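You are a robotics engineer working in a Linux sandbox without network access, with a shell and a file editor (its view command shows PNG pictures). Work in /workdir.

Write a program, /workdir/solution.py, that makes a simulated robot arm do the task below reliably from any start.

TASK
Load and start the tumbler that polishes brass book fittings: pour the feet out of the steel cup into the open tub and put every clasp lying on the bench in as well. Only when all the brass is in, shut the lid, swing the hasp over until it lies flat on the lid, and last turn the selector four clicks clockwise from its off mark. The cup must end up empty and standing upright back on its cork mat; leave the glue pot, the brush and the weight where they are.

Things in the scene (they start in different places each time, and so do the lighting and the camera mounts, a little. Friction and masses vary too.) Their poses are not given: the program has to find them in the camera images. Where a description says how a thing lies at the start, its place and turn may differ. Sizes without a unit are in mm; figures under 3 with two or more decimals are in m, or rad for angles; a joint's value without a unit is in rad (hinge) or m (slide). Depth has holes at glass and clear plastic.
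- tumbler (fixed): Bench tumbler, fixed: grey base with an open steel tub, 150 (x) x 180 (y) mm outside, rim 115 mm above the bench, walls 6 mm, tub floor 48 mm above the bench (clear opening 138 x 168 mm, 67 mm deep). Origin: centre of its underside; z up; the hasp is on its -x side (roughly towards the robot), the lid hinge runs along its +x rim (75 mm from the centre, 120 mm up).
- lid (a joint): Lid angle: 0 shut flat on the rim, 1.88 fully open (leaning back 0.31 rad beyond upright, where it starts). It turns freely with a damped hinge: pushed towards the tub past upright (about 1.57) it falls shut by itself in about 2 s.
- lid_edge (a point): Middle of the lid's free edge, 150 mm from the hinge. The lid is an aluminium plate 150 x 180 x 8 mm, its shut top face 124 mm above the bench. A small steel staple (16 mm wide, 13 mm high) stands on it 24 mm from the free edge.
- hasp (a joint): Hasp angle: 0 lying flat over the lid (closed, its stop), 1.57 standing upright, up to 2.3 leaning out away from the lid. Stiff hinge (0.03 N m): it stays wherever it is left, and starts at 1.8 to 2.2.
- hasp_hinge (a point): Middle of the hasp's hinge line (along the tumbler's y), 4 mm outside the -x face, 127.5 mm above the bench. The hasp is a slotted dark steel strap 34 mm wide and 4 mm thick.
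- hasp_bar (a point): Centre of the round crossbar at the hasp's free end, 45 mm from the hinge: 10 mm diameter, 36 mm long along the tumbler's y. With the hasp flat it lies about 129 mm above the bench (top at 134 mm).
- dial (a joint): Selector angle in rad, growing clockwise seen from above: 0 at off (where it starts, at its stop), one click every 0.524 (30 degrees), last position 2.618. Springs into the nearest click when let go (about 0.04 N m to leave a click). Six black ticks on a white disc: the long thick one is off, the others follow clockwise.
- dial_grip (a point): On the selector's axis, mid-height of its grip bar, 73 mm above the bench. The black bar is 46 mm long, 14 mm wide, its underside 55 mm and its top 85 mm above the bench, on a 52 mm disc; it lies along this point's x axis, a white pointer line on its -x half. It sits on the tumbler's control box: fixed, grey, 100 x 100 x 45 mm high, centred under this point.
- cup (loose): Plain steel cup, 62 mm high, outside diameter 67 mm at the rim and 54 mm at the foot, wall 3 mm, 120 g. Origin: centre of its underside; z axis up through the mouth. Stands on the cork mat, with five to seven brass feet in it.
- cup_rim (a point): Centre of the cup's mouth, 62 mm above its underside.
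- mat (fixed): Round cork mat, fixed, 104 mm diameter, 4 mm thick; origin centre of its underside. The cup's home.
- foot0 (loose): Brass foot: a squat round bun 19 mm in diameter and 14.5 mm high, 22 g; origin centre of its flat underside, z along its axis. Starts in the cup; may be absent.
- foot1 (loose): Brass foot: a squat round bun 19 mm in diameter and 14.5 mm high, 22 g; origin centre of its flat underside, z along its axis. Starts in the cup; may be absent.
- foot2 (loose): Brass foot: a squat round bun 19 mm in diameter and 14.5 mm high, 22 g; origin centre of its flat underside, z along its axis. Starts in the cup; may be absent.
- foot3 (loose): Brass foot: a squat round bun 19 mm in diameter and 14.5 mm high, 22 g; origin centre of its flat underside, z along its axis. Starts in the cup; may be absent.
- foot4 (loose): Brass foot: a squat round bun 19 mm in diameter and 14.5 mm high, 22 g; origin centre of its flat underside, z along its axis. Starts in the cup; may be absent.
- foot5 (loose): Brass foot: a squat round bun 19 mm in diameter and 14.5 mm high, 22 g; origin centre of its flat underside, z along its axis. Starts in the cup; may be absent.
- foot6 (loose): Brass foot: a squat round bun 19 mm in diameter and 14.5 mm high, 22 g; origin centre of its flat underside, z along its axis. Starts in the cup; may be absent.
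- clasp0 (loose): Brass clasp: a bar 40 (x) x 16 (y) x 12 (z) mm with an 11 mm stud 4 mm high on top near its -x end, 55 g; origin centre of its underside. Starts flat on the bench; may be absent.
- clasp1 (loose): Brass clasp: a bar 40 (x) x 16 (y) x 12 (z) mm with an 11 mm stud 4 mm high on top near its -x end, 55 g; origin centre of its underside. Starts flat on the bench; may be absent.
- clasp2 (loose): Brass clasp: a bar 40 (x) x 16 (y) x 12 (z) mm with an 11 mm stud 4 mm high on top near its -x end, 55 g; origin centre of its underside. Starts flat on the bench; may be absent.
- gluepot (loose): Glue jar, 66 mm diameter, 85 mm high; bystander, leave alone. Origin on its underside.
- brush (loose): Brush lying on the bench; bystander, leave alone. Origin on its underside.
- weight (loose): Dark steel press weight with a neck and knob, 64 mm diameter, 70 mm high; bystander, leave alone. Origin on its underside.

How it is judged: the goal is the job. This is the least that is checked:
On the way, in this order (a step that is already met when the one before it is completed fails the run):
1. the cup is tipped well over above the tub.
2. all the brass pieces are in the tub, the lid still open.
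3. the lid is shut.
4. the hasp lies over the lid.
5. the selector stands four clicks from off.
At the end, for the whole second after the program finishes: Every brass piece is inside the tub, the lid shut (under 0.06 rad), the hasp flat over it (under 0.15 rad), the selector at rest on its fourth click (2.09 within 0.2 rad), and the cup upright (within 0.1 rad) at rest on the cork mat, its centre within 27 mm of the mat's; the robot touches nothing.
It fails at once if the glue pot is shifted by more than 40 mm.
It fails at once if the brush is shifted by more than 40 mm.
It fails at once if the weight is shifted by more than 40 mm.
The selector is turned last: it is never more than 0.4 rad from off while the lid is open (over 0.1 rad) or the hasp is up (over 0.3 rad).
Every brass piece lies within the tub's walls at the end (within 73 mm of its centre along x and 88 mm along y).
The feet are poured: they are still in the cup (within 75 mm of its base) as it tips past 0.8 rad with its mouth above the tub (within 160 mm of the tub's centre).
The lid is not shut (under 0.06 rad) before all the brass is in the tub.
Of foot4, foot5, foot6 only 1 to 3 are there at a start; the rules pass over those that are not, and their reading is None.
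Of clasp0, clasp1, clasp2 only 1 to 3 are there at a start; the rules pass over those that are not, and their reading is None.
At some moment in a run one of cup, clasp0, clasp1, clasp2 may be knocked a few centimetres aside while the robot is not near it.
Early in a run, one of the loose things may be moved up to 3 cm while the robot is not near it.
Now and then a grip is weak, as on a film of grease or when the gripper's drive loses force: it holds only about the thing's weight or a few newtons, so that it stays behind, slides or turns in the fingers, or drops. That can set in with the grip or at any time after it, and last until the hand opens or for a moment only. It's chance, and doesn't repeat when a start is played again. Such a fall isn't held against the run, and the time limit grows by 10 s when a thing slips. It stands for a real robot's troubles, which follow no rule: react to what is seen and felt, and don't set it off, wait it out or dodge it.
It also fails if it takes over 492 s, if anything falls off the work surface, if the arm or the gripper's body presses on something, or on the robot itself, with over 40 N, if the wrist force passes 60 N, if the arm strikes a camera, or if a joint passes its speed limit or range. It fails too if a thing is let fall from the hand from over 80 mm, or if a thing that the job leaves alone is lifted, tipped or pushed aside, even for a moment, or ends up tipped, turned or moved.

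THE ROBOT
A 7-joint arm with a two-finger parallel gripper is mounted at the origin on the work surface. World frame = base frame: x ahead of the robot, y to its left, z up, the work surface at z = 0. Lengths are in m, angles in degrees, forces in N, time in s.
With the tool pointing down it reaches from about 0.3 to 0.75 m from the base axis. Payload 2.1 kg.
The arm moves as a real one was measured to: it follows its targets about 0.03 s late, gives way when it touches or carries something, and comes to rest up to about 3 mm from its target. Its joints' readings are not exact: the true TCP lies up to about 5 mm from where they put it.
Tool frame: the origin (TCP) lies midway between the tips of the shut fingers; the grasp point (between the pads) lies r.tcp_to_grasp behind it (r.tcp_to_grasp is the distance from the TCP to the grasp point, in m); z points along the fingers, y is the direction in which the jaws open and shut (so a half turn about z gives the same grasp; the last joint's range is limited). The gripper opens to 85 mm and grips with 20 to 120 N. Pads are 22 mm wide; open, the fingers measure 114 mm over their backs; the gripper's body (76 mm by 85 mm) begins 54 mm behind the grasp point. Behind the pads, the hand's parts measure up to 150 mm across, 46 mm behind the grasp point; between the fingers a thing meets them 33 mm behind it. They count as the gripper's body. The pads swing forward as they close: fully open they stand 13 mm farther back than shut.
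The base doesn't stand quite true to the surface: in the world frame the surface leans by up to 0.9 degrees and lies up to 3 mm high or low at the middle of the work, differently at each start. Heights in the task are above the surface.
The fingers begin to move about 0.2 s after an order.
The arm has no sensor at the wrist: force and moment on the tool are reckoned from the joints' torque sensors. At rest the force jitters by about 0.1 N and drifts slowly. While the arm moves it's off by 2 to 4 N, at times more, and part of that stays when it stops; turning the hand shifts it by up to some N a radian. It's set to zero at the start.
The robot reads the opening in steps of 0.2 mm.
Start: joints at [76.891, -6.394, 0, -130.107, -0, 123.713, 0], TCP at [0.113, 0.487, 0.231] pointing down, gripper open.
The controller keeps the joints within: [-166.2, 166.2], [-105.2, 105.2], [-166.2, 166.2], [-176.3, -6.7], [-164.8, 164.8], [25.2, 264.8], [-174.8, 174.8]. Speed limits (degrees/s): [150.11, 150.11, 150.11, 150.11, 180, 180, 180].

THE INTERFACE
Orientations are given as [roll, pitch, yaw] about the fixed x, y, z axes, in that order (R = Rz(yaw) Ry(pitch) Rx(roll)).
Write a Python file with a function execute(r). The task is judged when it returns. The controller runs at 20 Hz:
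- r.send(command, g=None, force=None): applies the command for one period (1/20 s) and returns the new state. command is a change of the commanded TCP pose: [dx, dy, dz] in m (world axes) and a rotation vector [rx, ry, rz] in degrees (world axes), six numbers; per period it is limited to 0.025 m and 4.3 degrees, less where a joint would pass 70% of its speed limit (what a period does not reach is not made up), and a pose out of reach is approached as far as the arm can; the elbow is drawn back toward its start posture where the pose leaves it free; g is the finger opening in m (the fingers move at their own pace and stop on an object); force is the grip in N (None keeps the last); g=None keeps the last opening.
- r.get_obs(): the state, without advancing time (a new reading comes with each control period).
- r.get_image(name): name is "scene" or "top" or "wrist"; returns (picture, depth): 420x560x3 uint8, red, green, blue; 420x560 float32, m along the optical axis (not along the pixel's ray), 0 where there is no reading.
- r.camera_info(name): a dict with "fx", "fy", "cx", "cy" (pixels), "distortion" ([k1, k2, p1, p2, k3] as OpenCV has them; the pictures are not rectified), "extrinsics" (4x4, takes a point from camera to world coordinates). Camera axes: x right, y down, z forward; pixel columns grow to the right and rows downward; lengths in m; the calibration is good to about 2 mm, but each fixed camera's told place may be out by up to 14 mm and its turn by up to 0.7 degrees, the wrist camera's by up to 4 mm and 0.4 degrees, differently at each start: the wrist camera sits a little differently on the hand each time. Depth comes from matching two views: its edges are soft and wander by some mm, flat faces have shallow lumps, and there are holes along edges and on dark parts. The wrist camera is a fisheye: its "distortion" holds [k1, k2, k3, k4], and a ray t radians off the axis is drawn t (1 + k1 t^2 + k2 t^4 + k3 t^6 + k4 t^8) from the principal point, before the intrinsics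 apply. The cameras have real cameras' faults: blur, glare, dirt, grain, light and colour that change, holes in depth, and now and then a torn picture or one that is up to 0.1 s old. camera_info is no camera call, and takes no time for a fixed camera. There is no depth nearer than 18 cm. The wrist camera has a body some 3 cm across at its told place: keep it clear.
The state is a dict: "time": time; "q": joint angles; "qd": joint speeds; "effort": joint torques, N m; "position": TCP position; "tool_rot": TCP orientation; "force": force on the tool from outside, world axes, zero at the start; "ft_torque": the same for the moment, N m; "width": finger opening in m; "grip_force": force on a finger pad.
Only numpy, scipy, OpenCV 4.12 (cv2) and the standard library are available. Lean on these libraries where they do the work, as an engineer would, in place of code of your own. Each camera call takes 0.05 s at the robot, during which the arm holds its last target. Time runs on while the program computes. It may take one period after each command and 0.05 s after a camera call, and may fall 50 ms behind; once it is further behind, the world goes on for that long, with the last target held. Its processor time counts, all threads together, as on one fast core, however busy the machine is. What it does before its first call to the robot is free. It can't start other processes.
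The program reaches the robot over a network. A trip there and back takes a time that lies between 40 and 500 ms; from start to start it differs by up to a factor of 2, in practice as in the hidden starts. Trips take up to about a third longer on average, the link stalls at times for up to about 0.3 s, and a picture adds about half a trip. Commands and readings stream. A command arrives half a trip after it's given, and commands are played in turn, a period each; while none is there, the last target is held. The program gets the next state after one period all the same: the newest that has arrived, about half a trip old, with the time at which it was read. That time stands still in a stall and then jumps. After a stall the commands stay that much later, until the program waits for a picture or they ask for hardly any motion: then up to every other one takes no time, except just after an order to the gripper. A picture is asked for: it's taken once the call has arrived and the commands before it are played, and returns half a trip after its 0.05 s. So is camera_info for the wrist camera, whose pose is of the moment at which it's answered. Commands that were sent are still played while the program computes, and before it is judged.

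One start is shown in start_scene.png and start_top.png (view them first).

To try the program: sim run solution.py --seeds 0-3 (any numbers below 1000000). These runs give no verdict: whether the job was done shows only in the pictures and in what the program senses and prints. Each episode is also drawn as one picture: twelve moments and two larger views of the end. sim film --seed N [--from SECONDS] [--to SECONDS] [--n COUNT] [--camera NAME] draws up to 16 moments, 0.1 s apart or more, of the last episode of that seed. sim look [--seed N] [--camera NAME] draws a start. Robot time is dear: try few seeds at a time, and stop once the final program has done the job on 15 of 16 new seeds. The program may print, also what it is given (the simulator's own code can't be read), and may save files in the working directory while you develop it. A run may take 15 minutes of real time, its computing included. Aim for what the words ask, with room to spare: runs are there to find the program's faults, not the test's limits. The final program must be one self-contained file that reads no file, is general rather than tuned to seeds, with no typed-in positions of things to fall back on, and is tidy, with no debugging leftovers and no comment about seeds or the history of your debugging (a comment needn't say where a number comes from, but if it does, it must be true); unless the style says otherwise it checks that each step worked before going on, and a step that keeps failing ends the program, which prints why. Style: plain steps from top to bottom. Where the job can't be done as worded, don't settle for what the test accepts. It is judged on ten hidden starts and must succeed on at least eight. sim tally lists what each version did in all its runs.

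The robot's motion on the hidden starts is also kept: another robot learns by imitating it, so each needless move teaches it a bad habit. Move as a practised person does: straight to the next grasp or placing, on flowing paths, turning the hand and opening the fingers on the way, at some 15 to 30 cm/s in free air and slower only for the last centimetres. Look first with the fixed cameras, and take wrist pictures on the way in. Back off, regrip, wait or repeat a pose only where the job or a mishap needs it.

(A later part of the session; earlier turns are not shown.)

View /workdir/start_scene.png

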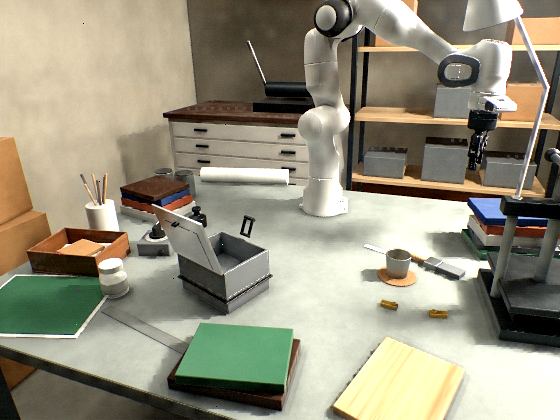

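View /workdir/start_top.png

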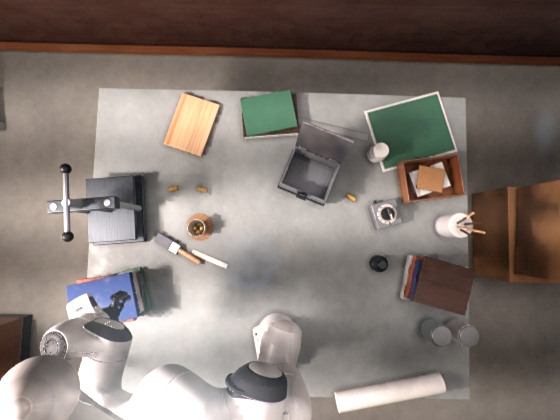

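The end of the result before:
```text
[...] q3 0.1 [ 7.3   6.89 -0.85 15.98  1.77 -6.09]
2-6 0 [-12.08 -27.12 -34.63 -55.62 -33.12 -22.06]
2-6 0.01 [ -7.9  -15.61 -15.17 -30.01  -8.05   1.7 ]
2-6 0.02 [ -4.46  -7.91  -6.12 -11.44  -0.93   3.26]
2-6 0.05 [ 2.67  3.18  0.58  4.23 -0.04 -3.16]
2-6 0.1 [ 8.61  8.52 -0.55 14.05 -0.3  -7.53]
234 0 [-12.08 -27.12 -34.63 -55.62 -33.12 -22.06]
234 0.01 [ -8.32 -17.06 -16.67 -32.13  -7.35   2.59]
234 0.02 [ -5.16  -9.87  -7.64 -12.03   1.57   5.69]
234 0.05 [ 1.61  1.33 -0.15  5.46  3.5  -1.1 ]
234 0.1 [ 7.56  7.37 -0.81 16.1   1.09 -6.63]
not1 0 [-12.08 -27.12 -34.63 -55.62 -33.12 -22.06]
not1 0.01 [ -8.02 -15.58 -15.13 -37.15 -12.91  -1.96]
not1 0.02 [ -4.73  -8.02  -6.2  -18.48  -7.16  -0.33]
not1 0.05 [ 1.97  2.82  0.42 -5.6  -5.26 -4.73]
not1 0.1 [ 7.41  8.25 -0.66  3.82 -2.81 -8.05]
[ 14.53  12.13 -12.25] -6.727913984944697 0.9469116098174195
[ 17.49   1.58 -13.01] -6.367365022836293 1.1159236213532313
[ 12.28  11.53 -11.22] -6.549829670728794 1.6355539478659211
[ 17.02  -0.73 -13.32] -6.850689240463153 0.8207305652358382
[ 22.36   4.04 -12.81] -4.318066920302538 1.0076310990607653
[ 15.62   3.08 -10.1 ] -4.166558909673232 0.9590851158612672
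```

```bash
cd /workdir; cat > solution.py <<'E'
"""Load the tumbler with the brass, shut and latch its lid, and turn the selector four clicks.

Lengths are in m and angles in rad. A tool pose is [x, y, z, roll, pitch, yaw] of the TCP, with
roll and pitch counted from pointing straight down. A thing's pose is [x, y, yaw] on the bench.
"""
from collections import namedtuple

import cv2
import numpy as np
from scipy import ndimage
from scipy.optimize import least_squares
from scipy.spatial.transform import Rotation

TRIES = 4
LID_OPEN = 1.88
HASP_HINGE = (-0.079, 0.1275)
FOUR_CLICKS = 4 * 0.524
MAT_HEIGHT = 0.004
CUP_LIP = (-0.0335, 0.062)

PERIOD = 0.05
FAST, CARRY, SLOW = 0.28, 0.22, 0.07
TURN_RATE = np.radians(70)
FULLY_OPEN = 0.085


class Failure(Exception):
    """A step that cannot be completed."""


# ---------------------------------------------------------------- shapes

def turn(angle):
    return np.array([[np.cos(angle), -np.sin(angle)], [np.sin(angle), np.cos(angle)]])


def wrap(angle, period=2 * np.pi):
    return (angle + period / 2) % period - period / 2


def apart(a, b):
    return np.linalg.norm(a[..., :2] - b[..., :2], axis=-1)


def to_local(points, pose):
    return np.concatenate([(points[..., :2] - pose[:2]) @ turn(pose[2]), points[..., 2:]], -1)


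def in_reach(xy, margin=0.0):
    radius = np.linalg.norm(xy[..., :2], axis=-1)
    return (radius > 0.26 - margin) & (radius < 0.79 + margin) & (xy[..., 0] > 0.15)


def box(p, centre, half):
    """Signed distance to a box; the shapes below are signed distances in their own frames too."""
    d = abs(p - centre) - half
    return np.linalg.norm(np.maximum(d, 0), axis=-1) + np.minimum(d.max(-1), 0)


def axial(p):
    return np.stack([np.hypot(p[..., 0], p[..., 1]), p[..., 2]], -1)


def tub_shape(p):
    return np.maximum(box(p, (0, 0, 0.0575), (0.075, 0.09, 0.0575)), -box(p, (0, 0, 0.148), (0.069, 0.084, 0.1)))


def lid_shape(p, angle):
    q = p - (0.075, 0, 0.12)
    q[..., ::2] = q[..., ::2] @ turn(-angle)
    return box(q, (-0.075, 0, 0), (0.075, 0.09, 0.004))


def open_tumbler_shape(p):
    return np.minimum(tub_shape(p), lid_shape(p, LID_OPEN))


def shut_tumbler_shape(p):
    return box(p, (0, 0, 0.062), (0.075, 0.09, 0.062))


def raised_hasp_shape(p):
    return box(p, (-0.094, 0, 0.147), (0.018, 0.018, 0.03))


def control_box_shape(p):
    return box(p, (0, 0, 0.0225), (0.05, 0.05, 0.0225))


def cup_shape(p):
    q = axial(p)
    q[..., 0] -= 0.0255 + (q[..., 1] - MAT_HEIGHT) * 0.0065 / 0.062
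    return box(q, (0, 0.031 + MAT_HEIGHT), (0.0015, 0.031))


# ---------------------------------------------------------------- vision

class Camera:
    def __init__(self, r, name):
        self.r, self.name = r, name
        info = r.camera_info(name)
        self.placement = np.array(info["extrinsics"])
        self.matrix = np.array([[info["fx"], 0, info["cx"]], [0, info["fy"], info["cy"]], [0, 0, 1.0]])
        self.distortion = np.array(info["distortion"], float)
        lens = cv2.fisheye if name == "wrist" else cv2
        pixels = np.stack(np.indices((420, 560))[::-1], -1).reshape(-1, 1, 2).astype(float)
        xy = lens.undistortPoints(pixels, self.matrix, self.distortion).reshape(420, 560, 2)
        self.rays = np.dstack([xy, np.ones((420, 560))]).astype(np.float32)

    def view(self):
        return View(*self.r.get_image(self.name), self.rays, self.placement)


class View:
    """A picture with its pixels as points whose z is the height above the bench."""

    def __init__(self, rgb, depth, rays, placement):
        self.rgb, self.valid = rgb, depth > 0
        self.eye = placement[:3, 3].copy()
        self.rays = cv2.transform(rays, placement[:3, :3])
        sample = (self.rays[::4, ::4] * depth[::4, ::4, None] + self.eye)[self.valid[::4, ::4]]
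        self.plane = bench_plane(sample)
        self.eye[2] -= self.eye[:2] @ self.plane[:2] + self.plane[2]
        self.rays[..., 2] -= self.rays[..., :2] @ self.plane[:2]
        self.points = self.rays * depth[..., None] + self.eye.astype(np.float32)

    def shift(self, offset):
        self.eye[:2] += offset
        self.points[..., :2] += offset

    def cloud(self, above):
        return self.points[self.valid & (self.points[..., 2] > above)].astype(float)

    def at_height(self, height):
        """Where each pixel's ray meets a level plane."""
        return self.eye[:2] + self.rays[..., :2] * ((height - self.eye[2]) / np.minimum(self.rays[..., 2:], -1e-3))

    def higher_than(self, height):
        return self.valid & (self.points[..., 2] > height)


def bench_plane(points):
    """Coefficients of z = a x + b y + c."""
    points = points[in_reach(points, 0.06) & (abs(points[:, 2]) < 0.035)]
    if len(points) < 200:
        return np.zeros(3)
    terms = np.c_[points[:, :2], np.ones(len(points))]
    plane = np.array([0, 0, np.median(points[:, 2])])
    for band in (0.012, 0.007, 0.004, 0.003):
        near = abs(points[:, 2] - terms @ plane) < band
        plane = np.linalg.lstsq(terms[near], points[near, 2], rcond=None)[0]
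    return plane


def warmth(rgb):
    """How yellow or orange each pixel is, whatever its brightness."""
    red, green, blue = cv2.split(cv2.GaussianBlur(rgb.astype(np.float32), (0, 0), 0.9) + 15)
    return np.log(np.minimum(red, 1.5 * green) * green / blue ** 2) / 2


CELL = 0.004
GRID = np.array([-0.10, -0.76]) + CELL * np.stack(np.indices((260, 380)), -1)


def height_map(points):
    """Highest point in each cell of GRID; -1 where nothing was seen."""
    index = np.round((points[:, :2] - GRID[0, 0]) / CELL).astype(int)
    inside = ((index >= 0) & (index < GRID.shape[:2])).all(1)
    heights = np.full(GRID.shape[:2], -1, np.float32)
    np.maximum.at(heights, tuple(index[inside].T), points[inside, 2].astype(np.float32))
    return np.where(heights == -1, cv2.dilate(heights, np.ones((2, 2))), heights)


def tumbler_pattern(x, y):
    """Regions seen from above, each with the range of heights expected in it."""
    return [((abs(x) < 0.06) & (abs(y) < 0.075), 0.035, 0.062),
            ((abs(x - 0.098) < 0.018) & (abs(y) < 0.085), 0.13, 0.28),
            ((abs(x) < 0.075) & (abs(y) < 0.09) & ((x < -0.066) | (abs(y) > 0.081)), 0.07, 0.13)]


def selector_pattern(x, y):
    radius, square = np.hypot(x, y), np.maximum(abs(x), abs(y))
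    return [((square < 0.046) & (radius > 0.028), 0.034, 0.058), (radius < 0.008, 0.065, 0.1),
            ((square > 0.058) & (square < 0.07), -2, 0.02)]


def cup_pattern(x, y):
    radius = np.hypot(x, y)
    return [((radius > 0.026) & (radius < 0.034), 0.035, 0.075), (radius < 0.016, -0.005, 0.042),
            ((radius > 0.042) & (radius < 0.055), -2, 0.02)]


def match(heights, pattern, size, yaws, allowed):
    """The pose at which a pattern suits the height map best, and the share of it that does."""
    window = ndimage.find_objects(allowed.astype(int))[0]
    n = int(size / CELL)
    window = tuple(slice(max(s.start - n, 0), s.stop + n) for s in window)
    heights, allowed, grid = heights[window], allowed[window], GRID[window]
    offsets = CELL * (np.stack(np.indices((2 * n + 1,) * 2), -1) - n)
    best, best_score = None, -1
    for yaw in yaws:
        score = allowed * np.mean([
            cv2.filter2D(np.float32((heights > low) & (heights < high)), -1, np.float32(region / region.sum()))
            for region, low, high in pattern(*np.moveaxis(offsets @ turn(yaw), -1, 0))], axis=0)
        if score.max() > best_score:
            best, best_score = np.r_[grid.reshape(-1, 2)[score.argmax()], yaw], score.max()
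    return best, best_score


def fit(points, shape, pose, bands):
    """Refine a pose on the points within ever narrower bands of the shape; None if there are too few."""
    points = points[apart(points, pose) < 0.2]
    points = points[::len(points) // 12000 + 1]
    for band in bands:
        near = points[abs(shape(to_local(points, pose))) < band]
        if len(near) < 40:
            return None
        near = near[::len(near) // 1200 + 1]
        pose = least_squares(lambda v: shape(to_local(near, v)), pose, loss="soft_l1", f_scale=0.002,
                             x_scale=[1, 1, 10], max_nfev=12).x
    return pose


def find_cup(view, allowed):
    """Pose of the upright cup, or None."""
    pose, score = match(height_map(view.cloud(-0.02)), cup_pattern, 0.06, [0], allowed)
    return fit(view.cloud(0.03), cup_shape, pose, (0.01, 0.005)) if score > 0.73 else None


def find_mat(view, cup):
    """Centre of the cork-coloured disc under or beside the cup."""
    xy = view.at_height(MAT_HEIGHT)
    bare = (apart(xy, cup) < 0.11) & view.valid & ~view.higher_than(0.008)
    xy, colour = xy[bare][::5], warmth(view.rgb)[bare][::5]
    bench, cork = np.percentile(colour, (30, 95))
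    is_cork = np.clip((colour - bench) / (0.7 * (cork - bench)), 0, 1)
    centre = cup[:2]
    for blur in (0.012, 0.003):
        centre = least_squares(lambda c: np.clip(0.5 + (0.052 - apart(xy, c)) / (2 * blur), 0, 1) - is_cork, centre).x
    return centre


def find_brass(view, mat):
    """Poses of the small brass-coloured things on the bench, with yaw along their length."""
    colour = warmth(view.rgb)
    xy = view.at_height(0.007)
    small = cv2.resize(colour, None, fx=0.125, fy=0.125, interpolation=cv2.INTER_AREA)
    colour -= cv2.resize(ndimage.median_filter(small, 13), colour.shape[::-1])
    low = ~view.higher_than(0.03)
    labels, _ = ndimage.label((colour > 0.17) & low & in_reach(xy, 0.08))
    pieces = []
    for label, window in enumerate(ndimage.find_objects(labels), 1):
        blob = labels[window] == label
        if blob.sum() < 8:
            continue
        peak = np.percentile(colour[window][blob], 90)
        core = blob & (colour[window] > 0.45 * peak)
        outline = xy[window][core]
        spread, axes = np.linalg.eigh(np.cov(outline.T))
        width, length = np.sqrt(12 * np.maximum(spread, 0))
        centre = outline.mean(0)
        if peak > 0.3 and 0.009 < width < 0.036 and 0.014 < length < 0.062 and in_reach(centre) \
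                and apart(centre, mat) > 0.055:
            pieces.append(np.r_[centre, np.arctan2(axes[1, 1], axes[0, 1])])
    return pieces


def bar_angle(view, selector):
    """Direction of the selector's grip bar (modulo a half turn), or None."""
    points = view.cloud(0.068)
    xy = points[(apart(points, selector) < 0.03) & (points[:, 2] < 0.095), :2]
    if len(xy) < 15:
        return None
    axes = np.linalg.eigh(np.cov(xy.T))[1]
    return np.arctan2(axes[1, 1], axes[0, 1])


class Bench:
    """Where things are, as last seen."""

    def __init__(self, r, arm):
        self.cameras = [Camera(r, "top"), Camera(r, "scene")]
        self.plane = np.zeros(3)
        self.lid_open = self.hasp_raised = True
        for _ in range(TRIES):
            if self.survey(arm):
                return
        raise Failure("the fixed cameras do not show the tumbler, the selector and the cup")

    def survey(self, arm):
        views = top, scene = [camera.view() for camera in self.cameras]
        heights = height_map(top.cloud(-0.02))
        tumbler, score = match(heights, tumbler_pattern, 0.15, np.radians(range(-70, 71, 10)), in_reach(GRID, -0.05))
        from_top = fit(top.cloud(0.055), open_tumbler_shape, tumbler, (0.015, 0.01))
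        from_scene = fit(scene.cloud(0.055), open_tumbler_shape, tumbler, (0.03, 0.015, 0.008))
        if score < 0.7 or from_top is None or from_scene is None:
            return False

        # The tumbler is the landmark that brings all cameras into agreement.
        self.tumbler = (from_top + from_scene) / 2
        self.landmarks = [from_top[:2], from_scene[:2]]
        for view, landmark in zip(views, self.landmarks):
            view.shift(self.tumbler[:2] - landmark)

        free = in_reach(GRID) & (apart(GRID, self.tumbler) > 0.11)
        self.selector, score = match(height_map(top.cloud(-0.02)), selector_pattern, 0.1,
                                     np.radians(range(-45, 45, 15)), free)
        self.bar = bar_angle(top, self.selector)
        self.cup = find_cup(top, free)
        if score < 0.8 or self.bar is None or self.cup is None:
            return False
        self.mat = self.cup[:2].copy()
        self.brass = self.brass_in(views)
        self.map_clutter(np.vstack([view.cloud(0.022) for view in views]), arm)
        return True

    def map_clutter(self, points, arm):
        """Distance field of everything but the robot, the tumbler and the cup."""
        points = points[(points[:, 2] < 0.4) & (abs(points[:, :2] - (0.4, 0)) < (0.5, 0.75)).all(1)]
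        other = (open_tumbler_shape(to_local(points, self.tumbler)) > 0.02) & (apart(points, self.cup) > 0.05) \
            & (raised_hasp_shape(to_local(points, self.tumbler)) > 0.02) & (np.hypot(*points[:, :2].T) > 0.2)
        for centre, radius in zip(*arm.spheres(link_frames(arm.joints()), FULLY_OPEN)):
            other &= np.linalg.norm(points - centre, axis=1) > radius + 0.035
        heights = cv2.medianBlur(height_map(points[other]), 3)[::2, ::2]
        self.clutter = ndimage.distance_transform_edt(2 * CELL * np.arange(50) > heights[..., None], 2 * CELL)
        self.clutter_origin = GRID[0, 0] - self.tumbler[:2]

    def look(self):
        views = [camera.view() for camera in self.cameras]
        for view, landmark in zip(views, self.landmarks):
            view.shift(self.tumbler[:2] - landmark)
        return views

    def brass_in(self, views):
        pieces = []
        for view in views:
            pieces += [piece for piece in find_brass(view, self.mat)
                       if tub_shape(to_local(np.r_[piece[:2], 0.01], self.tumbler)) > 0
                       and all(apart(piece, known) > 0.025 for known in pieces)]
        return pieces

    def move_landmark(self, tumbler):
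        """Adopt a closer measurement of the tumbler, for it and for what was located against it."""
        offset = np.r_[tumbler[:2] - self.tumbler[:2], 0]
        self.tumbler, self.selector = tumbler, self.selector + offset
        self.brass = [piece + offset for piece in self.brass]

    def point(self, xy, height):
        return np.r_[xy[:2], self.plane @ np.r_[xy[:2], 1] + height]

    def on_tumbler(self, x, y, height):
        return self.point(self.tumbler[:2] + turn(self.tumbler[2]) @ (x, y), height)

    def distance(self, points, with_cup=True):
        """Distance from points in the world to the nearest thing standing on the bench."""
        p = points.copy()
        p[..., 2] -= p[..., :2] @ self.plane[:2] + self.plane[2]
        cells = (p - np.r_[self.clutter_origin + self.tumbler[:2], 0]) / (2 * CELL)
        distances = [ndimage.map_coordinates(self.clutter, np.moveaxis(cells, -1, 0), order=1, cval=1) - CELL]
        local = to_local(p, self.tumbler)
        distances.append(open_tumbler_shape(local) if self.lid_open else shut_tumbler_shape(local))
        if self.hasp_raised:
            distances.append(raised_hasp_shape(local))
        if with_cup:
            distances.append(box(axial(to_local(p, self.cup)), (0, 0.033), (0.034, 0.033)))
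        return np.min(distances, axis=0)


# ---------------------------------------------------------------- motion

LINKS = [(0, 0.333, 0), (0, 0, -90), (0, 0.316, 90), (0.0825, 0, 90), (-0.0825, 0.384, -90), (0, 0, 90),
         (0.088, 0.2804, 90)]  # modified Denavit-Hartenberg a, d, alpha; the last link ends at the TCP
JOINT_LOW = np.radians([-166, -105, -166, -176, -164, 35, -174])
JOINT_HIGH = np.radians([166, 105, 166, -20, 164, 264, 174])
JOINT_SPEED = 0.55 * np.radians([150, 150, 150, 150, 180, 180, 180])
ELBOW_RETURN = 0.9  # rate (1/s) at which the controller draws joint 3 back to zero

Leg = namedtuple("Leg", "pose speed turn_rate", defaults=(FAST, TURN_RATE))
Plan = namedtuple("Plan", "legs opening cost note", defaults=(0.0, None))


def pose_at(position, yaw, pitch=0.0):
    return np.r_[position, 0, pitch, yaw]


def orientation(pose):
    return Rotation.from_euler("xyz", pose[..., 3:] + (np.pi, 0, 0))


def backed_off(pose, distance):
    return np.r_[pose[:3] - distance * orientation(pose).apply([0, 0, 1]), pose[3:]]


def raised(pose, height):
    return pose + (0, 0, height, 0, 0, 0)


def link_frames(q):
    frames, frame = [], np.eye(4)
    for (a, d, alpha), angle in zip(LINKS, np.moveaxis(q, -1, 0)):
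        c, s, ca, sa = np.cos(angle), np.sin(angle), np.cos(np.radians(alpha)), np.sin(np.radians(alpha))
        link = np.zeros(angle.shape + (4, 4))
        link[..., :3, 0] = np.stack([c, s * ca, s * sa], -1)
        link[..., :3, 1] = np.stack([-s, c * ca, c * sa], -1)
        link[..., 2:] = [(0, a), (-sa, -d * sa), (ca, d * ca), (0, 1)]
        frame = frame @ link
        frames.append(frame)
    return np.stack(frames, -3)


def timed_path(start, legs, stretch=1.0):
    """One pose per period along the legs, with the corners, the start and the stop rounded off."""
    poses = np.array([start] + [leg.pose for leg in legs])
    durations = [max(np.linalg.norm(step[:3]) / leg.speed, np.linalg.norm(step[3:]) / leg.turn_rate, 1e-3)
                 for leg, step in zip(legs, np.diff(poses, axis=0))]
    times = stretch * np.r_[0, np.cumsum(durations)]
    clock = np.arange(-4, times[-1] / PERIOD + 5) * PERIOD
    path = np.stack([np.interp(clock, times, column) for column in poses.T], -1)
    window = np.hanning(11)
    return ndimage.convolve1d(path, window / window.sum(), axis=0, mode="nearest")


def predict_joints(q, paths, step):
    """Joint angles the controller takes along each path (poses `step` seconds apart), and the miss in position."""
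    count, length = paths.shape[:2]
    goals = orientation(paths.reshape(-1, 6)).as_matrix().reshape(count, length, 3, 3)
    q = np.tile(q, (count, 1))
    joints = []
    for k in range(length):
        for pull in (ELBOW_RETURN * step, 0):
            frames = link_frames(q)
            axes, tool = frames[:, :, :3, 2], frames[:, -1, :3]
            jacobian = np.concatenate([np.cross(axes, tool[:, None, :, 3] - frames[:, :, :3, 3]), axes], -1)
            error = np.c_[paths[:, k, :3] - tool[:, :, 3], np.cross(tool[:, :, :3], goals[:, k], axis=1).sum(2) / 2]
            drift = -pull * q * np.eye(7)[2]
            error -= np.einsum("nji,nj->ni", jacobian, drift)
            weights = np.linalg.solve(jacobian.transpose(0, 2, 1) @ jacobian + 1e-4 * np.eye(6), error[..., None])
            q = q + np.clip(drift + (jacobian @ weights)[..., 0], -0.5, 0.5)
        joints.append(q)
    return np.stack(joints, 1)


class Arm:
    def __init__(self, r):
        self.r = r
        self.camera = Camera(r, "wrist")
        self.state = r.get_obs()
        self.pose = np.r_[self.state["position"], wrap(np.radians(self.state["tool_rot"]) - (np.pi, 0, 0))]
        self.mount = np.linalg.inv(self.tool_frame()) @ self.camera.placement
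        self.opening, self.force = FULLY_OPEN, 40

    def joints(self):
        return np.radians(self.state["q"])

    def tool_frame(self):
        frame = np.eye(4)
        frame[:3, :3] = Rotation.from_euler("xyz", self.state["tool_rot"], degrees=True).as_matrix()
        frame[:3, 3] = self.state["position"]
        return frame

    def spheres(self, frames, opening):
        """Centres and radii of spheres around the hand, the camera and the forearm; the four pad spheres first."""
        half, tip = opening / 2, -0.013 * (opening / FULLY_OPEN) ** 2
        finger = [(half + 0.005, tip - 0.010, 0.011), (half + 0.006, tip - 0.028, 0.012),
                  (half + 0.016, tip - 0.048, 0.015), (0.045 + 0.3 * half, -0.074, 0.018), (0.04, -0.1, 0.022),
                  (0.008 + 0.6 * half, -0.07, 0.02)]
        hand = np.array([(0, side * y, z, radius) for y, z, radius in finger for side in (-1, 1)] + [
            (0, 0, -0.11, 0.043), (0, 0, -0.15, 0.043), (0, 0, -0.19, 0.048), (0, 0, -0.235, 0.05),
            (0, 0, -0.285, 0.056), (0.045, 0.045, -0.205, 0.03), (*self.mount[:3, 3], 0.026), (-0.06, 0, -0.165, 0.026)])
        tool, wrist, elbow = frames[..., 6, :3, :], frames[..., 4, :3, :], frames[..., 3, :3, 3]
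        forearm = np.array([(0, 0, 0, 0.065), (0, 0.07, 0, 0.06), (0, 0.08, -0.1, 0.05), (0, 0.02, -0.22, 0.07)])
        centres = [part[:, :3] @ frame[..., :3].swapaxes(-1, -2) + frame[..., None, :, 3]
                   for part, frame in ((hand, tool), (forearm, wrist))]
        return np.concatenate(centres + [elbow[..., None, :]], -2), np.r_[hand[:, 3], forearm[:, 3], 0.09]

    def choose(self, bench, plans, with_cup=True, load=None):
        """The quickest plan that keeps clear of things and of the joints' limits.

        `load` is a carried thing as a sphere (x, y, z, radius) in the tool frame.
        """
        stride = 3
        paths = [timed_path(self.pose, plan.legs)[::-stride][::-1] for plan in plans]
        lengths = np.array([len(path) for path in paths])
        paths = np.array([np.pad(path, ((0, lengths.max() - len(path)), (0, 0)), "edge") for path in paths])
        joints = predict_joints(self.joints(), paths, stride * PERIOD)
        frames = link_frames(joints)
        miss = np.linalg.norm(frames[:, :, 6, :3, 3] - paths[..., :3], axis=-1).max(1)
        slack = np.minimum(joints - JOINT_LOW, JOINT_HIGH - joints).min((1, 2))
        haste = np.maximum(abs(np.diff(joints, axis=1) / JOINT_SPEED).max((1, 2)) / (stride * PERIOD), 1)
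        costs = lengths * stride * PERIOD * haste + [plan.cost for plan in plans] + 10 * np.maximum(0.3 - slack, 0)

        best, best_cost = None, np.inf
        for i in np.argsort(costs):
            if costs[i] >= best_cost or miss[i] > 0.004 or slack[i] < 0.04:
                continue
            centres, radii = self.spheres(frames[i, :lengths[i]], plans[i].opening)
            gaps = np.minimum(bench.distance(centres, with_cup), np.linalg.norm(centres[..., :2], axis=-1) - 0.1) - radii
            gaps[:, 6:] = np.minimum(gaps, centres[..., 2] - radii - 0.01)[:, 6:]
            gap = gaps.min(1)
            if load is not None:
                gap = np.minimum(gap, bench.distance(frames[i, :lengths[i], 6, :3] @ np.r_[load[:3], 1], with_cup) - load[3])
            cost = costs[i] + 2000 * np.sum(np.maximum(0.03 - gap, 0) ** 2)
            if gap.min() > min(0.002, gap[0] - 0.003) and cost < best_cost:
                best, best_cost, self.gap = i, cost, gap.min()
        if best is None:
            raise Failure("no clear path")
        print(f"DBG choose {best}/{len(plans)} cost {best_cost:.1f} gap {self.gap:.3f} slack {slack[best]:.2f} haste {haste[best]:.2f}")
        return plans[best]

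    def step(self, pose):
        rotation = (orientation(pose) * orientation(self.pose).inv()).as_rotvec(degrees=True)
        self.state = self.r.send(np.r_[pose[:3] - self.pose[:3], rotation], self.opening, self.force)
        self.pose = pose

    def move(self, legs, opening=None):
        """Follow the legs in one sweep, slowly enough for the joints, setting the fingers on the way."""
        if opening is not None:
            self.opening = opening
        joints = predict_joints(self.joints(), timed_path(self.pose, legs)[None, ::4], 4 * PERIOD)[0]
        haste = abs(np.diff(joints[1:], axis=0) / JOINT_SPEED).max(initial=0) / (4 * PERIOD)
        for pose in timed_path(self.pose, legs, max(haste, 1)):
            self.step(pose)

    def hold(self, seconds):
        for _ in range(round(seconds / PERIOD)):
            self.step(self.pose)

    def close(self, force):
        """Close the fingers until they stop; returns the width at which they do."""
        self.opening, self.force = 0.0, force
        before, widths = self.state["width"], {}
        for _ in range(60):
            self.step(self.pose)
            widths[self.state["time"]] = self.state["width"]
            recent = list(widths.values())[-3:]
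            if len(recent) == 3 and np.ptp(recent) < 0.0005 and recent[-1] < before - 0.003:
                break
        return self.state["width"]

    def release(self, opening):
        self.opening = opening
        self.hold(0.5)

    def picture(self):
        self.hold(0.1)
        rgb, depth = self.r.get_image("wrist")
        self.state = self.r.get_obs()
        return rgb, depth

    def view(self, bench):
        view = View(*self.picture(), self.camera.rays, self.tool_frame() @ self.mount)
        bench.plane = view.plane
        return view


def routes(start, goal, speed=FAST):
    """Ways from one pose to another: straight, in an arc, over the top or round the robot's side."""
    middle = (start + goal) / 2
    inward = np.r_[-middle[:2] / np.linalg.norm(middle[:2]), 0, 0, 0, 0]
    ways = [[], [raised(middle, 0.05)], [raised(middle + 0.1 * inward, 0.03)], [raised(middle - 0.1 * inward, 0.03)]]
    for height in (0.22, 0.32):
        ends = [0.85 * start + 0.15 * goal, 0.15 * start + 0.85 * goal]
        ways.append([raised(pose, max(height - pose[2], 0)) for pose in ends])
    return [[Leg(pose, speed) for pose in way + [goal]] for way in ways]


def yaws_near(yaw, xy, period):
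    """The equivalents of a yaw that the last joint can reach at a place."""
    outward = np.arctan2(xy[1], xy[0])
    options = outward + wrap(yaw - outward, period) + period * np.arange(-2, 3)
    return options[abs(options - outward) < 2.9]


# ---------------------------------------------------------------- the cup

class Hold(namedtuple("Hold", "pitch x z")):
    """How the hand holds the cup: the tool's pitch and the TCP's place in the cup's frame."""

    @classmethod
    def nominal(cls, pitch):
        return cls(pitch, -0.024 * np.sin(pitch), 0.037 - 0.024 * np.cos(pitch))

    def tool_pose(self, position, yaw, tip=0.0, anchor=(0, 0)):
        """Tool pose that puts the cup's point `anchor` (x, z) at a position, tipped away from the hand."""
        x, z = turn(tip) @ (self.x - anchor[0], self.z - anchor[1])
        return pose_at(position + (x * np.cos(yaw), x * np.sin(yaw), z), yaw, self.pitch - tip)

    def cup_to_tool(self, points):
        x, z = turn(self.pitch) @ (points[:, ::2] - (self.x, self.z)).T
        return np.c_[x, -points[:, 1], -z]

    def load(self):
        return np.r_[self.cup_to_tool(np.array([[0, 0, 0.031]]))[0], 0.042]


POUR_HOLD = Hold.nominal(np.radians(52))
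POUR_TIP = np.radians(126)


def cup_approach(bench, hold, yaw):
    """The pose from which to look at the cup, and the legs from there to the grasp."""
    grasp = hold.tool_pose(bench.point(bench.cup, MAT_HEIGHT), yaw)
    near = backed_off(grasp, 0.055)
    look = raised(near, 0.08)
    look[4] = min(hold.pitch, np.radians(35))
    return look, [Leg(near, CARRY), Leg(grasp, SLOW)]


def before_tub(bench, hold, yaw):
    """Pose with the cup upright, higher than the tub's rim and just short of it."""
    return hold.tool_pose(bench.on_tumbler(0, 0, 0.145) + (0.11 * np.cos(yaw), 0.11 * np.sin(yaw), 0), yaw)


def pouring_legs(bench, hold, yaw, last_tip=POUR_TIP):
    """Tip the cup about its lip while the lip sinks into the middle of the tub."""
    legs = []
    for tip in np.linspace(0.35, last_tip, 8):
        height = np.interp(np.degrees(tip), (20, 55, 90, 120), (0.196, 0.16, 0.125, 0.113))
        short = np.interp(np.degrees(tip), (20, 55, 120), (0.025, 0.005, -0.003))
        lip = bench.on_tumbler(0, 0, height) + (short * np.cos(yaw), short * np.sin(yaw), 0)
        legs.append(Leg(hold.tool_pose(lip, yaw, tip, CUP_LIP), CARRY, TURN_RATE if tip < 1.3 else 0.6 * TURN_RATE))
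    return legs


def lifting_legs(grasp, goal):
    """Lift the cup clear of what stands about and carry it upright to the goal."""
    up = raised(grasp, 0.02)
    clear = 0.8 * up + 0.2 * goal
    clear[2] = max(goal[2] - 0.01, up[2])
    return [Leg(up, 1.5 * SLOW), Leg(clear, CARRY), Leg(goal, CARRY)]


def pour_yaws(bench):
    """Directions from which the cup can pour along the tub, each with a cost for being askew."""
    return [(bench.tumbler[2] + side * np.pi / 2 + skew, 3 * abs(skew))
            for side in (-1, 1) for skew in (-0.3, 0, 0.3)]


def plan_pour(arm, bench):
    """Yaws for grasping and for pouring that suit the whole movement."""
    plans = []
    outward = np.arctan2(bench.cup[1], bench.cup[0])
    for pour_yaw, cost in pour_yaws(bench):
        start, pour = before_tub(bench, POUR_HOLD, pour_yaw), pouring_legs(bench, POUR_HOLD, pour_yaw)
        for yaw in outward + np.sign(pour_yaw) * np.radians(range(60, 166, 15)):
            look, approach = cup_approach(bench, POUR_HOLD, yaw)
            way = [Leg(raised((arm.pose + look) / 2, 0.05)), Leg(look)]
            legs = way + approach + lifting_legs(approach[-1].pose, start) + pour
            plans.append(Plan(legs, FULLY_OPEN, cost, (yaw, pour_yaw)))
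    return arm.choose(bench, plans, with_cup=False).note


def travel(arm, bench, goal, opening, first=()):
    """Go to a pose by the best route, after the legs in `first`."""
    start = first[-1].pose if first else arm.pose
    arm.move(arm.choose(bench, [Plan([*first, *way], opening) for way in routes(start, goal)]).legs, opening)


def grasp_cup(arm, bench, hold, yaw, first=()):
    for _ in range(TRIES):
        travel(arm, bench, cup_approach(bench, hold, yaw)[0], FULLY_OPEN, first)
        view = arm.view(bench)
        cup = find_cup(view, apart(GRID, bench.cup) < 0.08)
        print("DBG cup", cup, bench.cup)
        if cup is None:
            first = ()
            continue
        bench.cup = cup
        bench.mat = find_mat(view, cup)
        print("DBG mat", bench.mat)
        bench.mat_top = bench.point(bench.mat, MAT_HEIGHT)
        approach = cup_approach(bench, hold, yaw)[1]
        arm.move(approach)
        width = arm.close(80)
        print("DBG width", width)
        if 0.055 < width < 0.072:
            return
        arm.release(FULLY_OPEN)
        first = [Leg(approach[0].pose, CARRY)]
    raise Failure("cannot grasp the cup")


def pour_feet(arm, bench):
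    yaw, pour_yaw = plan_pour(arm, bench)
    hold = POUR_HOLD
    grasp_cup(arm, bench, hold, yaw)
    arm.move(lifting_legs(arm.pose, before_tub(bench, hold, pour_yaw)))
    view = arm.view(bench)
    tumbler = fit(view.cloud(0.055), open_tumbler_shape, bench.tumbler, (0.025, 0.012, 0.005))
    print("DBG tumbler", tumbler, bench.tumbler)
    bench.move_landmark(tumbler)
    legs = pouring_legs(bench, hold, pour_yaw)
    arm.move(legs)
    arm.hold(0.3)
    arm.picture()
    place = hold.tool_pose(bench.mat_top, yaw)
    back = [Leg(leg.pose, CARRY) for leg in legs[-2::-1]]
    down = lifting_legs(place, before_tub(bench, hold, pour_yaw))
    arm.move(back + [Leg(leg.pose, CARRY) for leg in down[::-1]] + [Leg(place, 0.6 * SLOW)])
    arm.picture()
    arm.release(FULLY_OPEN)
    bench.cup = np.r_[bench.mat, 0]
    arm.move([Leg(raised(backed_off(place, 0.06), 0.02), CARRY)])


# ---------------------------------------------------------------- the clasps

def brass_grasps(bench, piece):
    """Ways to grip a piece as (pose, opening, cost): across it and upright if there is room."""
    grasps = []
    for quarter, opening, extra in ((0, 0.042, 0), (0, 0.03, 1.5), (np.pi / 2, 0.06, 3)):
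        for yaw in yaws_near(piece[2] + quarter, piece, np.pi):
            for pitch in (0, -0.25, 0.25, -0.5, 0.5):
                tip = bench.point(piece, 0.003 + 0.008 * abs(np.sin(pitch)))
                grasps.append((pose_at(tip, yaw, pitch), opening, extra + 5 * abs(pitch)))
    return grasps


def brass_approach(grasp):
    return [Leg(backed_off(grasp, 0.025), CARRY), Leg(grasp, SLOW)]


def look_at_brass(arm, bench, piece, first):
    """Move in over a piece and return the brass the wrist camera sees."""
    start = first[-1].pose if first else arm.pose
    plans = []
    for grasp, opening, cost in brass_grasps(bench, piece):
        look = backed_off(grasp, 0.13)
        eye = look[:3] + orientation(look).apply(arm.mount[:3, 3])
        hidden = bench.distance(np.linspace(grasp[:3], eye, 25)).min() < 0.015
        way = routes(start, look)[-1]
        plans.append(Plan([*first, *way, *brass_approach(grasp)], opening, cost + 10 * hidden, look))
    plan = arm.choose(bench, plans)
    travel(arm, bench, plan.note, plan.opening, first)
    return bench.brass_in([arm.view(bench)])


def grasp_brass(arm, bench, piece):
    """Close the fingers on a piece; tells whether they hold it."""
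    plan = arm.choose(bench, [Plan(brass_approach(grasp), opening, cost)
                              for grasp, opening, cost in brass_grasps(bench, piece)])
    arm.move(plan.legs, plan.opening)
    width = arm.close(50)
    print("DBG width", width, arm.state["force"])
    return width > 0.008


def carry_to_tub(arm, bench, slot):
    """Lower the held piece into the tub and let go; tells whether it was held all the way."""
    lift = [Leg(backed_off(arm.pose, 0.02), 1.5 * SLOW), Leg(backed_off(arm.pose, 0.13))]
    opening = arm.state["width"] + 0.014
    plans = []
    for skew in (0, -0.35, 0.35, -0.7, 0.7):
        for yaw in yaws_near(bench.tumbler[2] + skew, bench.tumbler, np.pi):
            drop = pose_at(bench.on_tumbler(0, slot, 0.083), yaw)
            plans += [Plan([*lift, *way, Leg(drop, 0.15)], opening)
                      for way in routes(lift[-1].pose, raised(drop, 0.08))]
    arm.move(arm.choose(bench, plans, load=(0, 0, -0.003, 0.022)).legs)
    arm.release(opening)
    return arm.state["width"] > 0.008


def load_clasps(arm, bench):
    first = []
    for count in range(4 * TRIES):
        if not bench.brass:
            bench.brass = bench.brass_in(bench.look())
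            print("DBG relook", bench.brass)
            if not bench.brass:
                return
        bench.brass.sort(key=lambda piece: -apart(piece, arm.pose))
        expected = bench.brass.pop()
        seen = look_at_brass(arm, bench, expected, first)
        print("DBG brass", expected, seen)
        first = []
        piece = min(seen, key=lambda p: apart(p, expected), default=None)
        if piece is None or apart(piece, expected) > 0.08:
            continue
        if grasp_brass(arm, bench, piece):
            carry_to_tub(arm, bench, (0, -0.02, 0.02)[count % 3])
        first = [Leg(backed_off(arm.pose, 0.08))]
    raise Failure("brass is still lying on the bench")


# ---------------------------------------------------------------- lid, hasp and selector

def shut_lid(arm, bench):
    yaw = bench.tumbler[2]
    for _ in range(TRIES):
        def at(x, height, pitch=0.0):
            return pose_at(bench.on_tumbler(x, 0, height), yaw, pitch)
        up = raised(arm.pose, max(0.17 - arm.pose[2], 0))
        arm.move([Leg(up), Leg(at(0.04, 0.295, -0.15)), Leg(at(0.15, 0.3, -0.25)), Leg(at(0.155, 0.24, -0.25), 0.15),
                  Leg(at(0.11, 0.24, -0.15), 0.12), Leg(at(0.04, 0.245), 0.15), Leg(at(-0.04, 0.255), 0.15), Leg(at(-0.1, 0.235), 0.15)], 0.006)
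        bench.lid_open = False
        arm.hold(0.5)
        view = arm.view(bench)
        p = to_local(view.cloud(0.03), bench.tumbler)
        edge = p[(abs(p[:, 0] + 0.045) < 0.02) & (abs(abs(p[:, 1]) - 0.05) < 0.025), 2]
        print("DBG lid", len(edge), np.median(edge))
        tumbler = fit(view.cloud(0.06), shut_tumbler_shape, bench.tumbler, (0.008, 0.005))
        print("DBG tumbler", tumbler, bench.tumbler)
        bench.move_landmark(tumbler)
        return


def close_hasp(arm, bench):
    def at(x, z):
        return pose_at(bench.on_tumbler(HASP_HINGE[0] + x, 0, HASP_HINGE[1] + z), bench.tumbler[2])
    arm.move([Leg(at(-0.055, 0.065)), Leg(at(-0.052, 0.026), 0.15), Leg(at(0.015, 0.027), 0.1), Leg(at(0.043, 0.02), SLOW),
              Leg(at(0.048, 0.005), 0.03)])
    arm.hold(0.4)
    print("DBG hasp", arm.state["force"], arm.state["position"] - arm.pose[:3])
    arm.move([Leg(at(0.03, 0.09))])
    view = arm.view(bench)
    bench.hasp_raised = False


def turn_selector(arm, bench):
    plans = []
    for yaw in yaws_near(bench.bar, bench.selector, np.pi):
        grip = pose_at(bench.point(bench.selector, 0.063), yaw)
        look = raised(grip, 0.09)
        plans += [Plan([*way, Leg(look - (0, 0, 0, 0, 0, FOUR_CLICKS))], 0.04, note=way) for way in routes(arm.pose, look)]
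    arm.move(arm.choose(bench, plans).note, 0.04)
    view = arm.view(bench)
    selector = fit(view.cloud(0.012), control_box_shape, bench.selector, (0.015, 0.008, 0.004))
    off = bar_angle(view, selector)
    print("DBG selector", selector, bench.selector, off, bench.bar)
    yaw = arm.pose[5] + wrap(off - arm.pose[5], np.pi)
    grip = pose_at(bench.point(selector, 0.063), yaw)
    arm.move([Leg(raised(grip, 0.03), CARRY), Leg(grip, SLOW)])
    print("DBG width", arm.close(25))
    arm.move([Leg(grip - (0, 0, 0, 0, 0, FOUR_CLICKS), SLOW, 0.85 * TURN_RATE)])
    arm.release(0.04)
    arm.move([Leg(raised(arm.pose, 0.09))])
    print("DBG turned", wrap(off - bar_angle(arm.view(bench), selector) - FOUR_CLICKS, np.pi))
    bench.look()


def execute(r):
    try:
        arm = Arm(r)
        bench = Bench(r, arm)
        print("DBG", bench.brass)
        pour_feet(arm, bench)
        load_clasps(arm, bench)
        shut_lid(arm, bench)
        close_hasp(arm, bench)
        turn_selector(arm, bench)
    except Failure as failure:
        print("Stopped:", failure)
E
cat > dev/rec.py <<'E'

_execute = execute
class _Rec:
    def __init__(s, r): s.r=r; s.log=[]; s.pics=[]; s.info={}; s.tcp_to_grasp=r.tcp_to_grasp
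    def send(s,c,g=None,force=None):
        o=s.r.send(c,g,force); s.log.append((np.array(c),g,force,o)); return o
    def get_obs(s): return s.r.get_obs()
    def camera_info(s,n):
        s.info[n]=s.r.camera_info(n)
        if n=='wrist': s.info['obs']=s.r.get_obs()
        return s.info[n]
    def get_image(s,n):
        a=s.r.get_image(n); s.pics.append((n,a,s.r.get_obs(),len(s.log))); return a
def execute(r):
    import pickle, traceback, builtins
    global print
    np.set_printoptions(precision=4,suppress=True,linewidth=200)
    print=lambda *a: builtins.print(f"{r.get_obs()['time']:.1f}",*a)
    R=_Rec(r)
    try: _execute(R)
    except Exception: builtins.print(traceback.format_exc())
    name=f"r{int(R.info['top']['extrinsics'][0,3]*1e6)}"
    print('REC',name)
    pickle.dump(dict(log=R.log,pics=R.pics,info=R.info),open(f'/workdir/data/{name}.pkl','wb'))
E
cat > dev/go.sh <<'E'
cd /workdir; cat ${2:-solution.py} dev/rec.py > dev/run.py; sim run dev/run.py --seeds $1 > dev/last.txt; cat dev/last.txt >> dev/all.txt
awk '/^seed [0-9]+:/{s=$2; sub(":","",s)} /REC/{print "mv data/"$3".pkl data/run"s".pkl"}' dev/last.txt | sh; cat dev/last.txt
E
cat > dev/off.py <<'E'
import sys,pickle,time; sys.path.insert(0,'/workdir')
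import numpy as np, cv2
import solution as S
from solution import *
np.set_printoptions(precision=3,suppress=True,linewidth=200)
W=pickle.load(open('/workdir/data/s0.pkl','rb'))
class Fake:
    def __init__(s,d): s.d=d
    def camera_info(s,n): return s.d.get(n+'_info',W[n+'_info'])
    def get_obs(s): return W['obs']
    def get_image(s,n): return s.d[n][0]
def start(seed):
    r=Fake(pickle.load(open(f'/workdir/data/s{seed}.pkl','rb'))); arm=Arm(r); return arm,Bench(r,arm)
if __name__=='__main__':
  for s in range(12):
    t=time.process_time(); arm,b=start(s); t1=time.process_time()
    print(s,b.tumbler,b.cup[:2],b.selector,round(b.bar,2),[(p[:2],round(float(tub_shape(to_local(np.r_[p[:2],.05],b.tumbler))),3)) for p in b.brass])
    try: print(np.degrees(plan_pour(arm,b)),round(t1-t,2),round(time.process_time()-t1,2))
    except Failure as e: print(e)
E
cd dev; OMP_NUM_THREADS=1 OPENBLAS_NUM_THREADS=1 python3 off.py
```

```text
0 [ 0.598 -0.049 -0.193] [0.576 0.204] [ 0.376 -0.264  0.   ] 3.01 [(array([ 0.588, -0.262]), 0.121), (array([0.531, 0.339]), 0.286), (array([0.465, 0.387]), 0.342), (array([ 0.486, -0.614]), 0.486), (array([0.224, 0.518]), 0.562)]
DBG choose 40/48 cost 480.1 gap -0.143 slack 0.60 haste 1.00
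[79.5   96.129] 0.64 0.08
1 [ 0.524 -0.103 -0.737] [0.468 0.34 ] [ 0.296 -0.344 -0.524] 2.59 [(array([0.489, 0.182]), 0.173), (array([ 0.16 , -0.538]), 0.477), (array([ 0.405, -0.591]), 0.388)]
DBG choose 42/48 cost 510.6 gap -0.143 slack 0.43 haste 1.00
[125.955  64.958] 0.59 0.08
2 [ 0.521  0.1   -0.217] [0.518 0.321] [ 0.44  -0.164 -0.524] 2.74 [(array([0.626, 0.366]), 0.193), (array([ 0.501, -0.49 ]), 0.491)]
DBG choose 43/48 cost 544.7 gap -0.143 slack 0.44 haste 1.00
[136.822  94.734] 0.56 0.07
3 [ 0.523 -0.097 -0.217] [0.427 0.187] [ 0.316 -0.352 -0.785] 2.3 [(array([ 0.788, -0.045]), 0.173), (array([0.778, 0.004]), 0.165), (array([ 0.565, -0.322]), 0.122), (array([0.553, 0.261]), 0.266), (array([0.467, 0.363]), 0.356), (array([ 0.164, -0.556]), 0.47)]
no clear path
4 [ 0.543  0.055 -0.126] [ 0.378 -0.206] [0.444 0.384 0.262] -2.92 [(array([ 0.784, -0.041]), 0.176), (array([0.539, 0.363]), 0.215)]
no clear path
5 [ 0.548  0.13  -0.055] [ 0.405 -0.22 ] [ 0.42   0.384 -0.524] 2.87 [(array([ 0.506, -0.505]), 0.546), (array([0.165, 0.5  ]), 0.417), (array([0.205, 0.536]), 0.415), (array([0.212, 0.503]), 0.386), (array([0.315, 0.513]), 0.333), (array([0.381, 0.509]), 0.302), (array([0.559, 0.367]), 0.147), (array([0.509, 0.53 ]), 0.308), (array([0.563, 0.537]), 0.318)]
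no clear path
6 [ 0.571  0.063 -0.193] [ 0.488 -0.34 ] [ 0.564  0.38  -0.262] 2.97 [(array([0.779, 0.025]), 0.136), (array([0.586, 0.208]), 0.055), (array([ 0.541, -0.248]), 0.221)]
no clear path
7 [ 0.54   0.011 -0.406] [0.525 0.358] [ 0.392 -0.284  0.   ] -3.01 [(array([ 0.786, -0.042]), 0.171), (array([0.776, 0.013]), 0.141), (array([0.631, 0.191]), 0.112), (array([ 0.522, -0.173]), 0.085)]
DBG choose 17/48 cost 493.7 gap -0.143 slack 0.50 haste 1.00
[-40.696 -96.073] 0.6 0.08
8 [0.554 0.067 0.554] [ 0.354 -0.366] [0.412 0.268 0.262] -2.84 [(array([0.683, 0.232]), 0.121), (array([ 0.559, -0.285]), 0.238), (array([0.531, 0.331]), 0.153), (array([ 0.471, -0.589]), 0.544)]
no clear path
9 [0.512 0.073 0.156] [ 0.509 -0.371] [0.444 0.392 0.262] -2.82 [(array([0.603, 0.265]), 0.097), (array([0.434, 0.556]), 0.399), (array([0.285, 0.406]), 0.291), (array([0.272, 0.563]), 0.44)]
no clear path
10 [0.526 0.118 0.341] [ 0.332 -0.36 ] [0.412 0.396 0.   ] -3.06 [(array([ 0.663, -0.187]), 0.243), (array([0.574, 0.29 ]), 0.063), (array([0.532, 0.362]), 0.138), (array([0.248, 0.369]), 0.26)]
no clear path
11 [ 0.552 -0.    -0.37 ] [0.41  0.223] [ 0.364 -0.268  0.   ] 3.03 [(array([0.579, 0.167]), 0.076), (array([ 0.508, -0.26 ]), 0.169), (array([0.439, 0.342]), 0.243)]
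DBG choose 40/48 cost 601.0 gap -0.144 slack 0.49 haste 1.00
[88.549 86.01 ] 0.57 0.08
```

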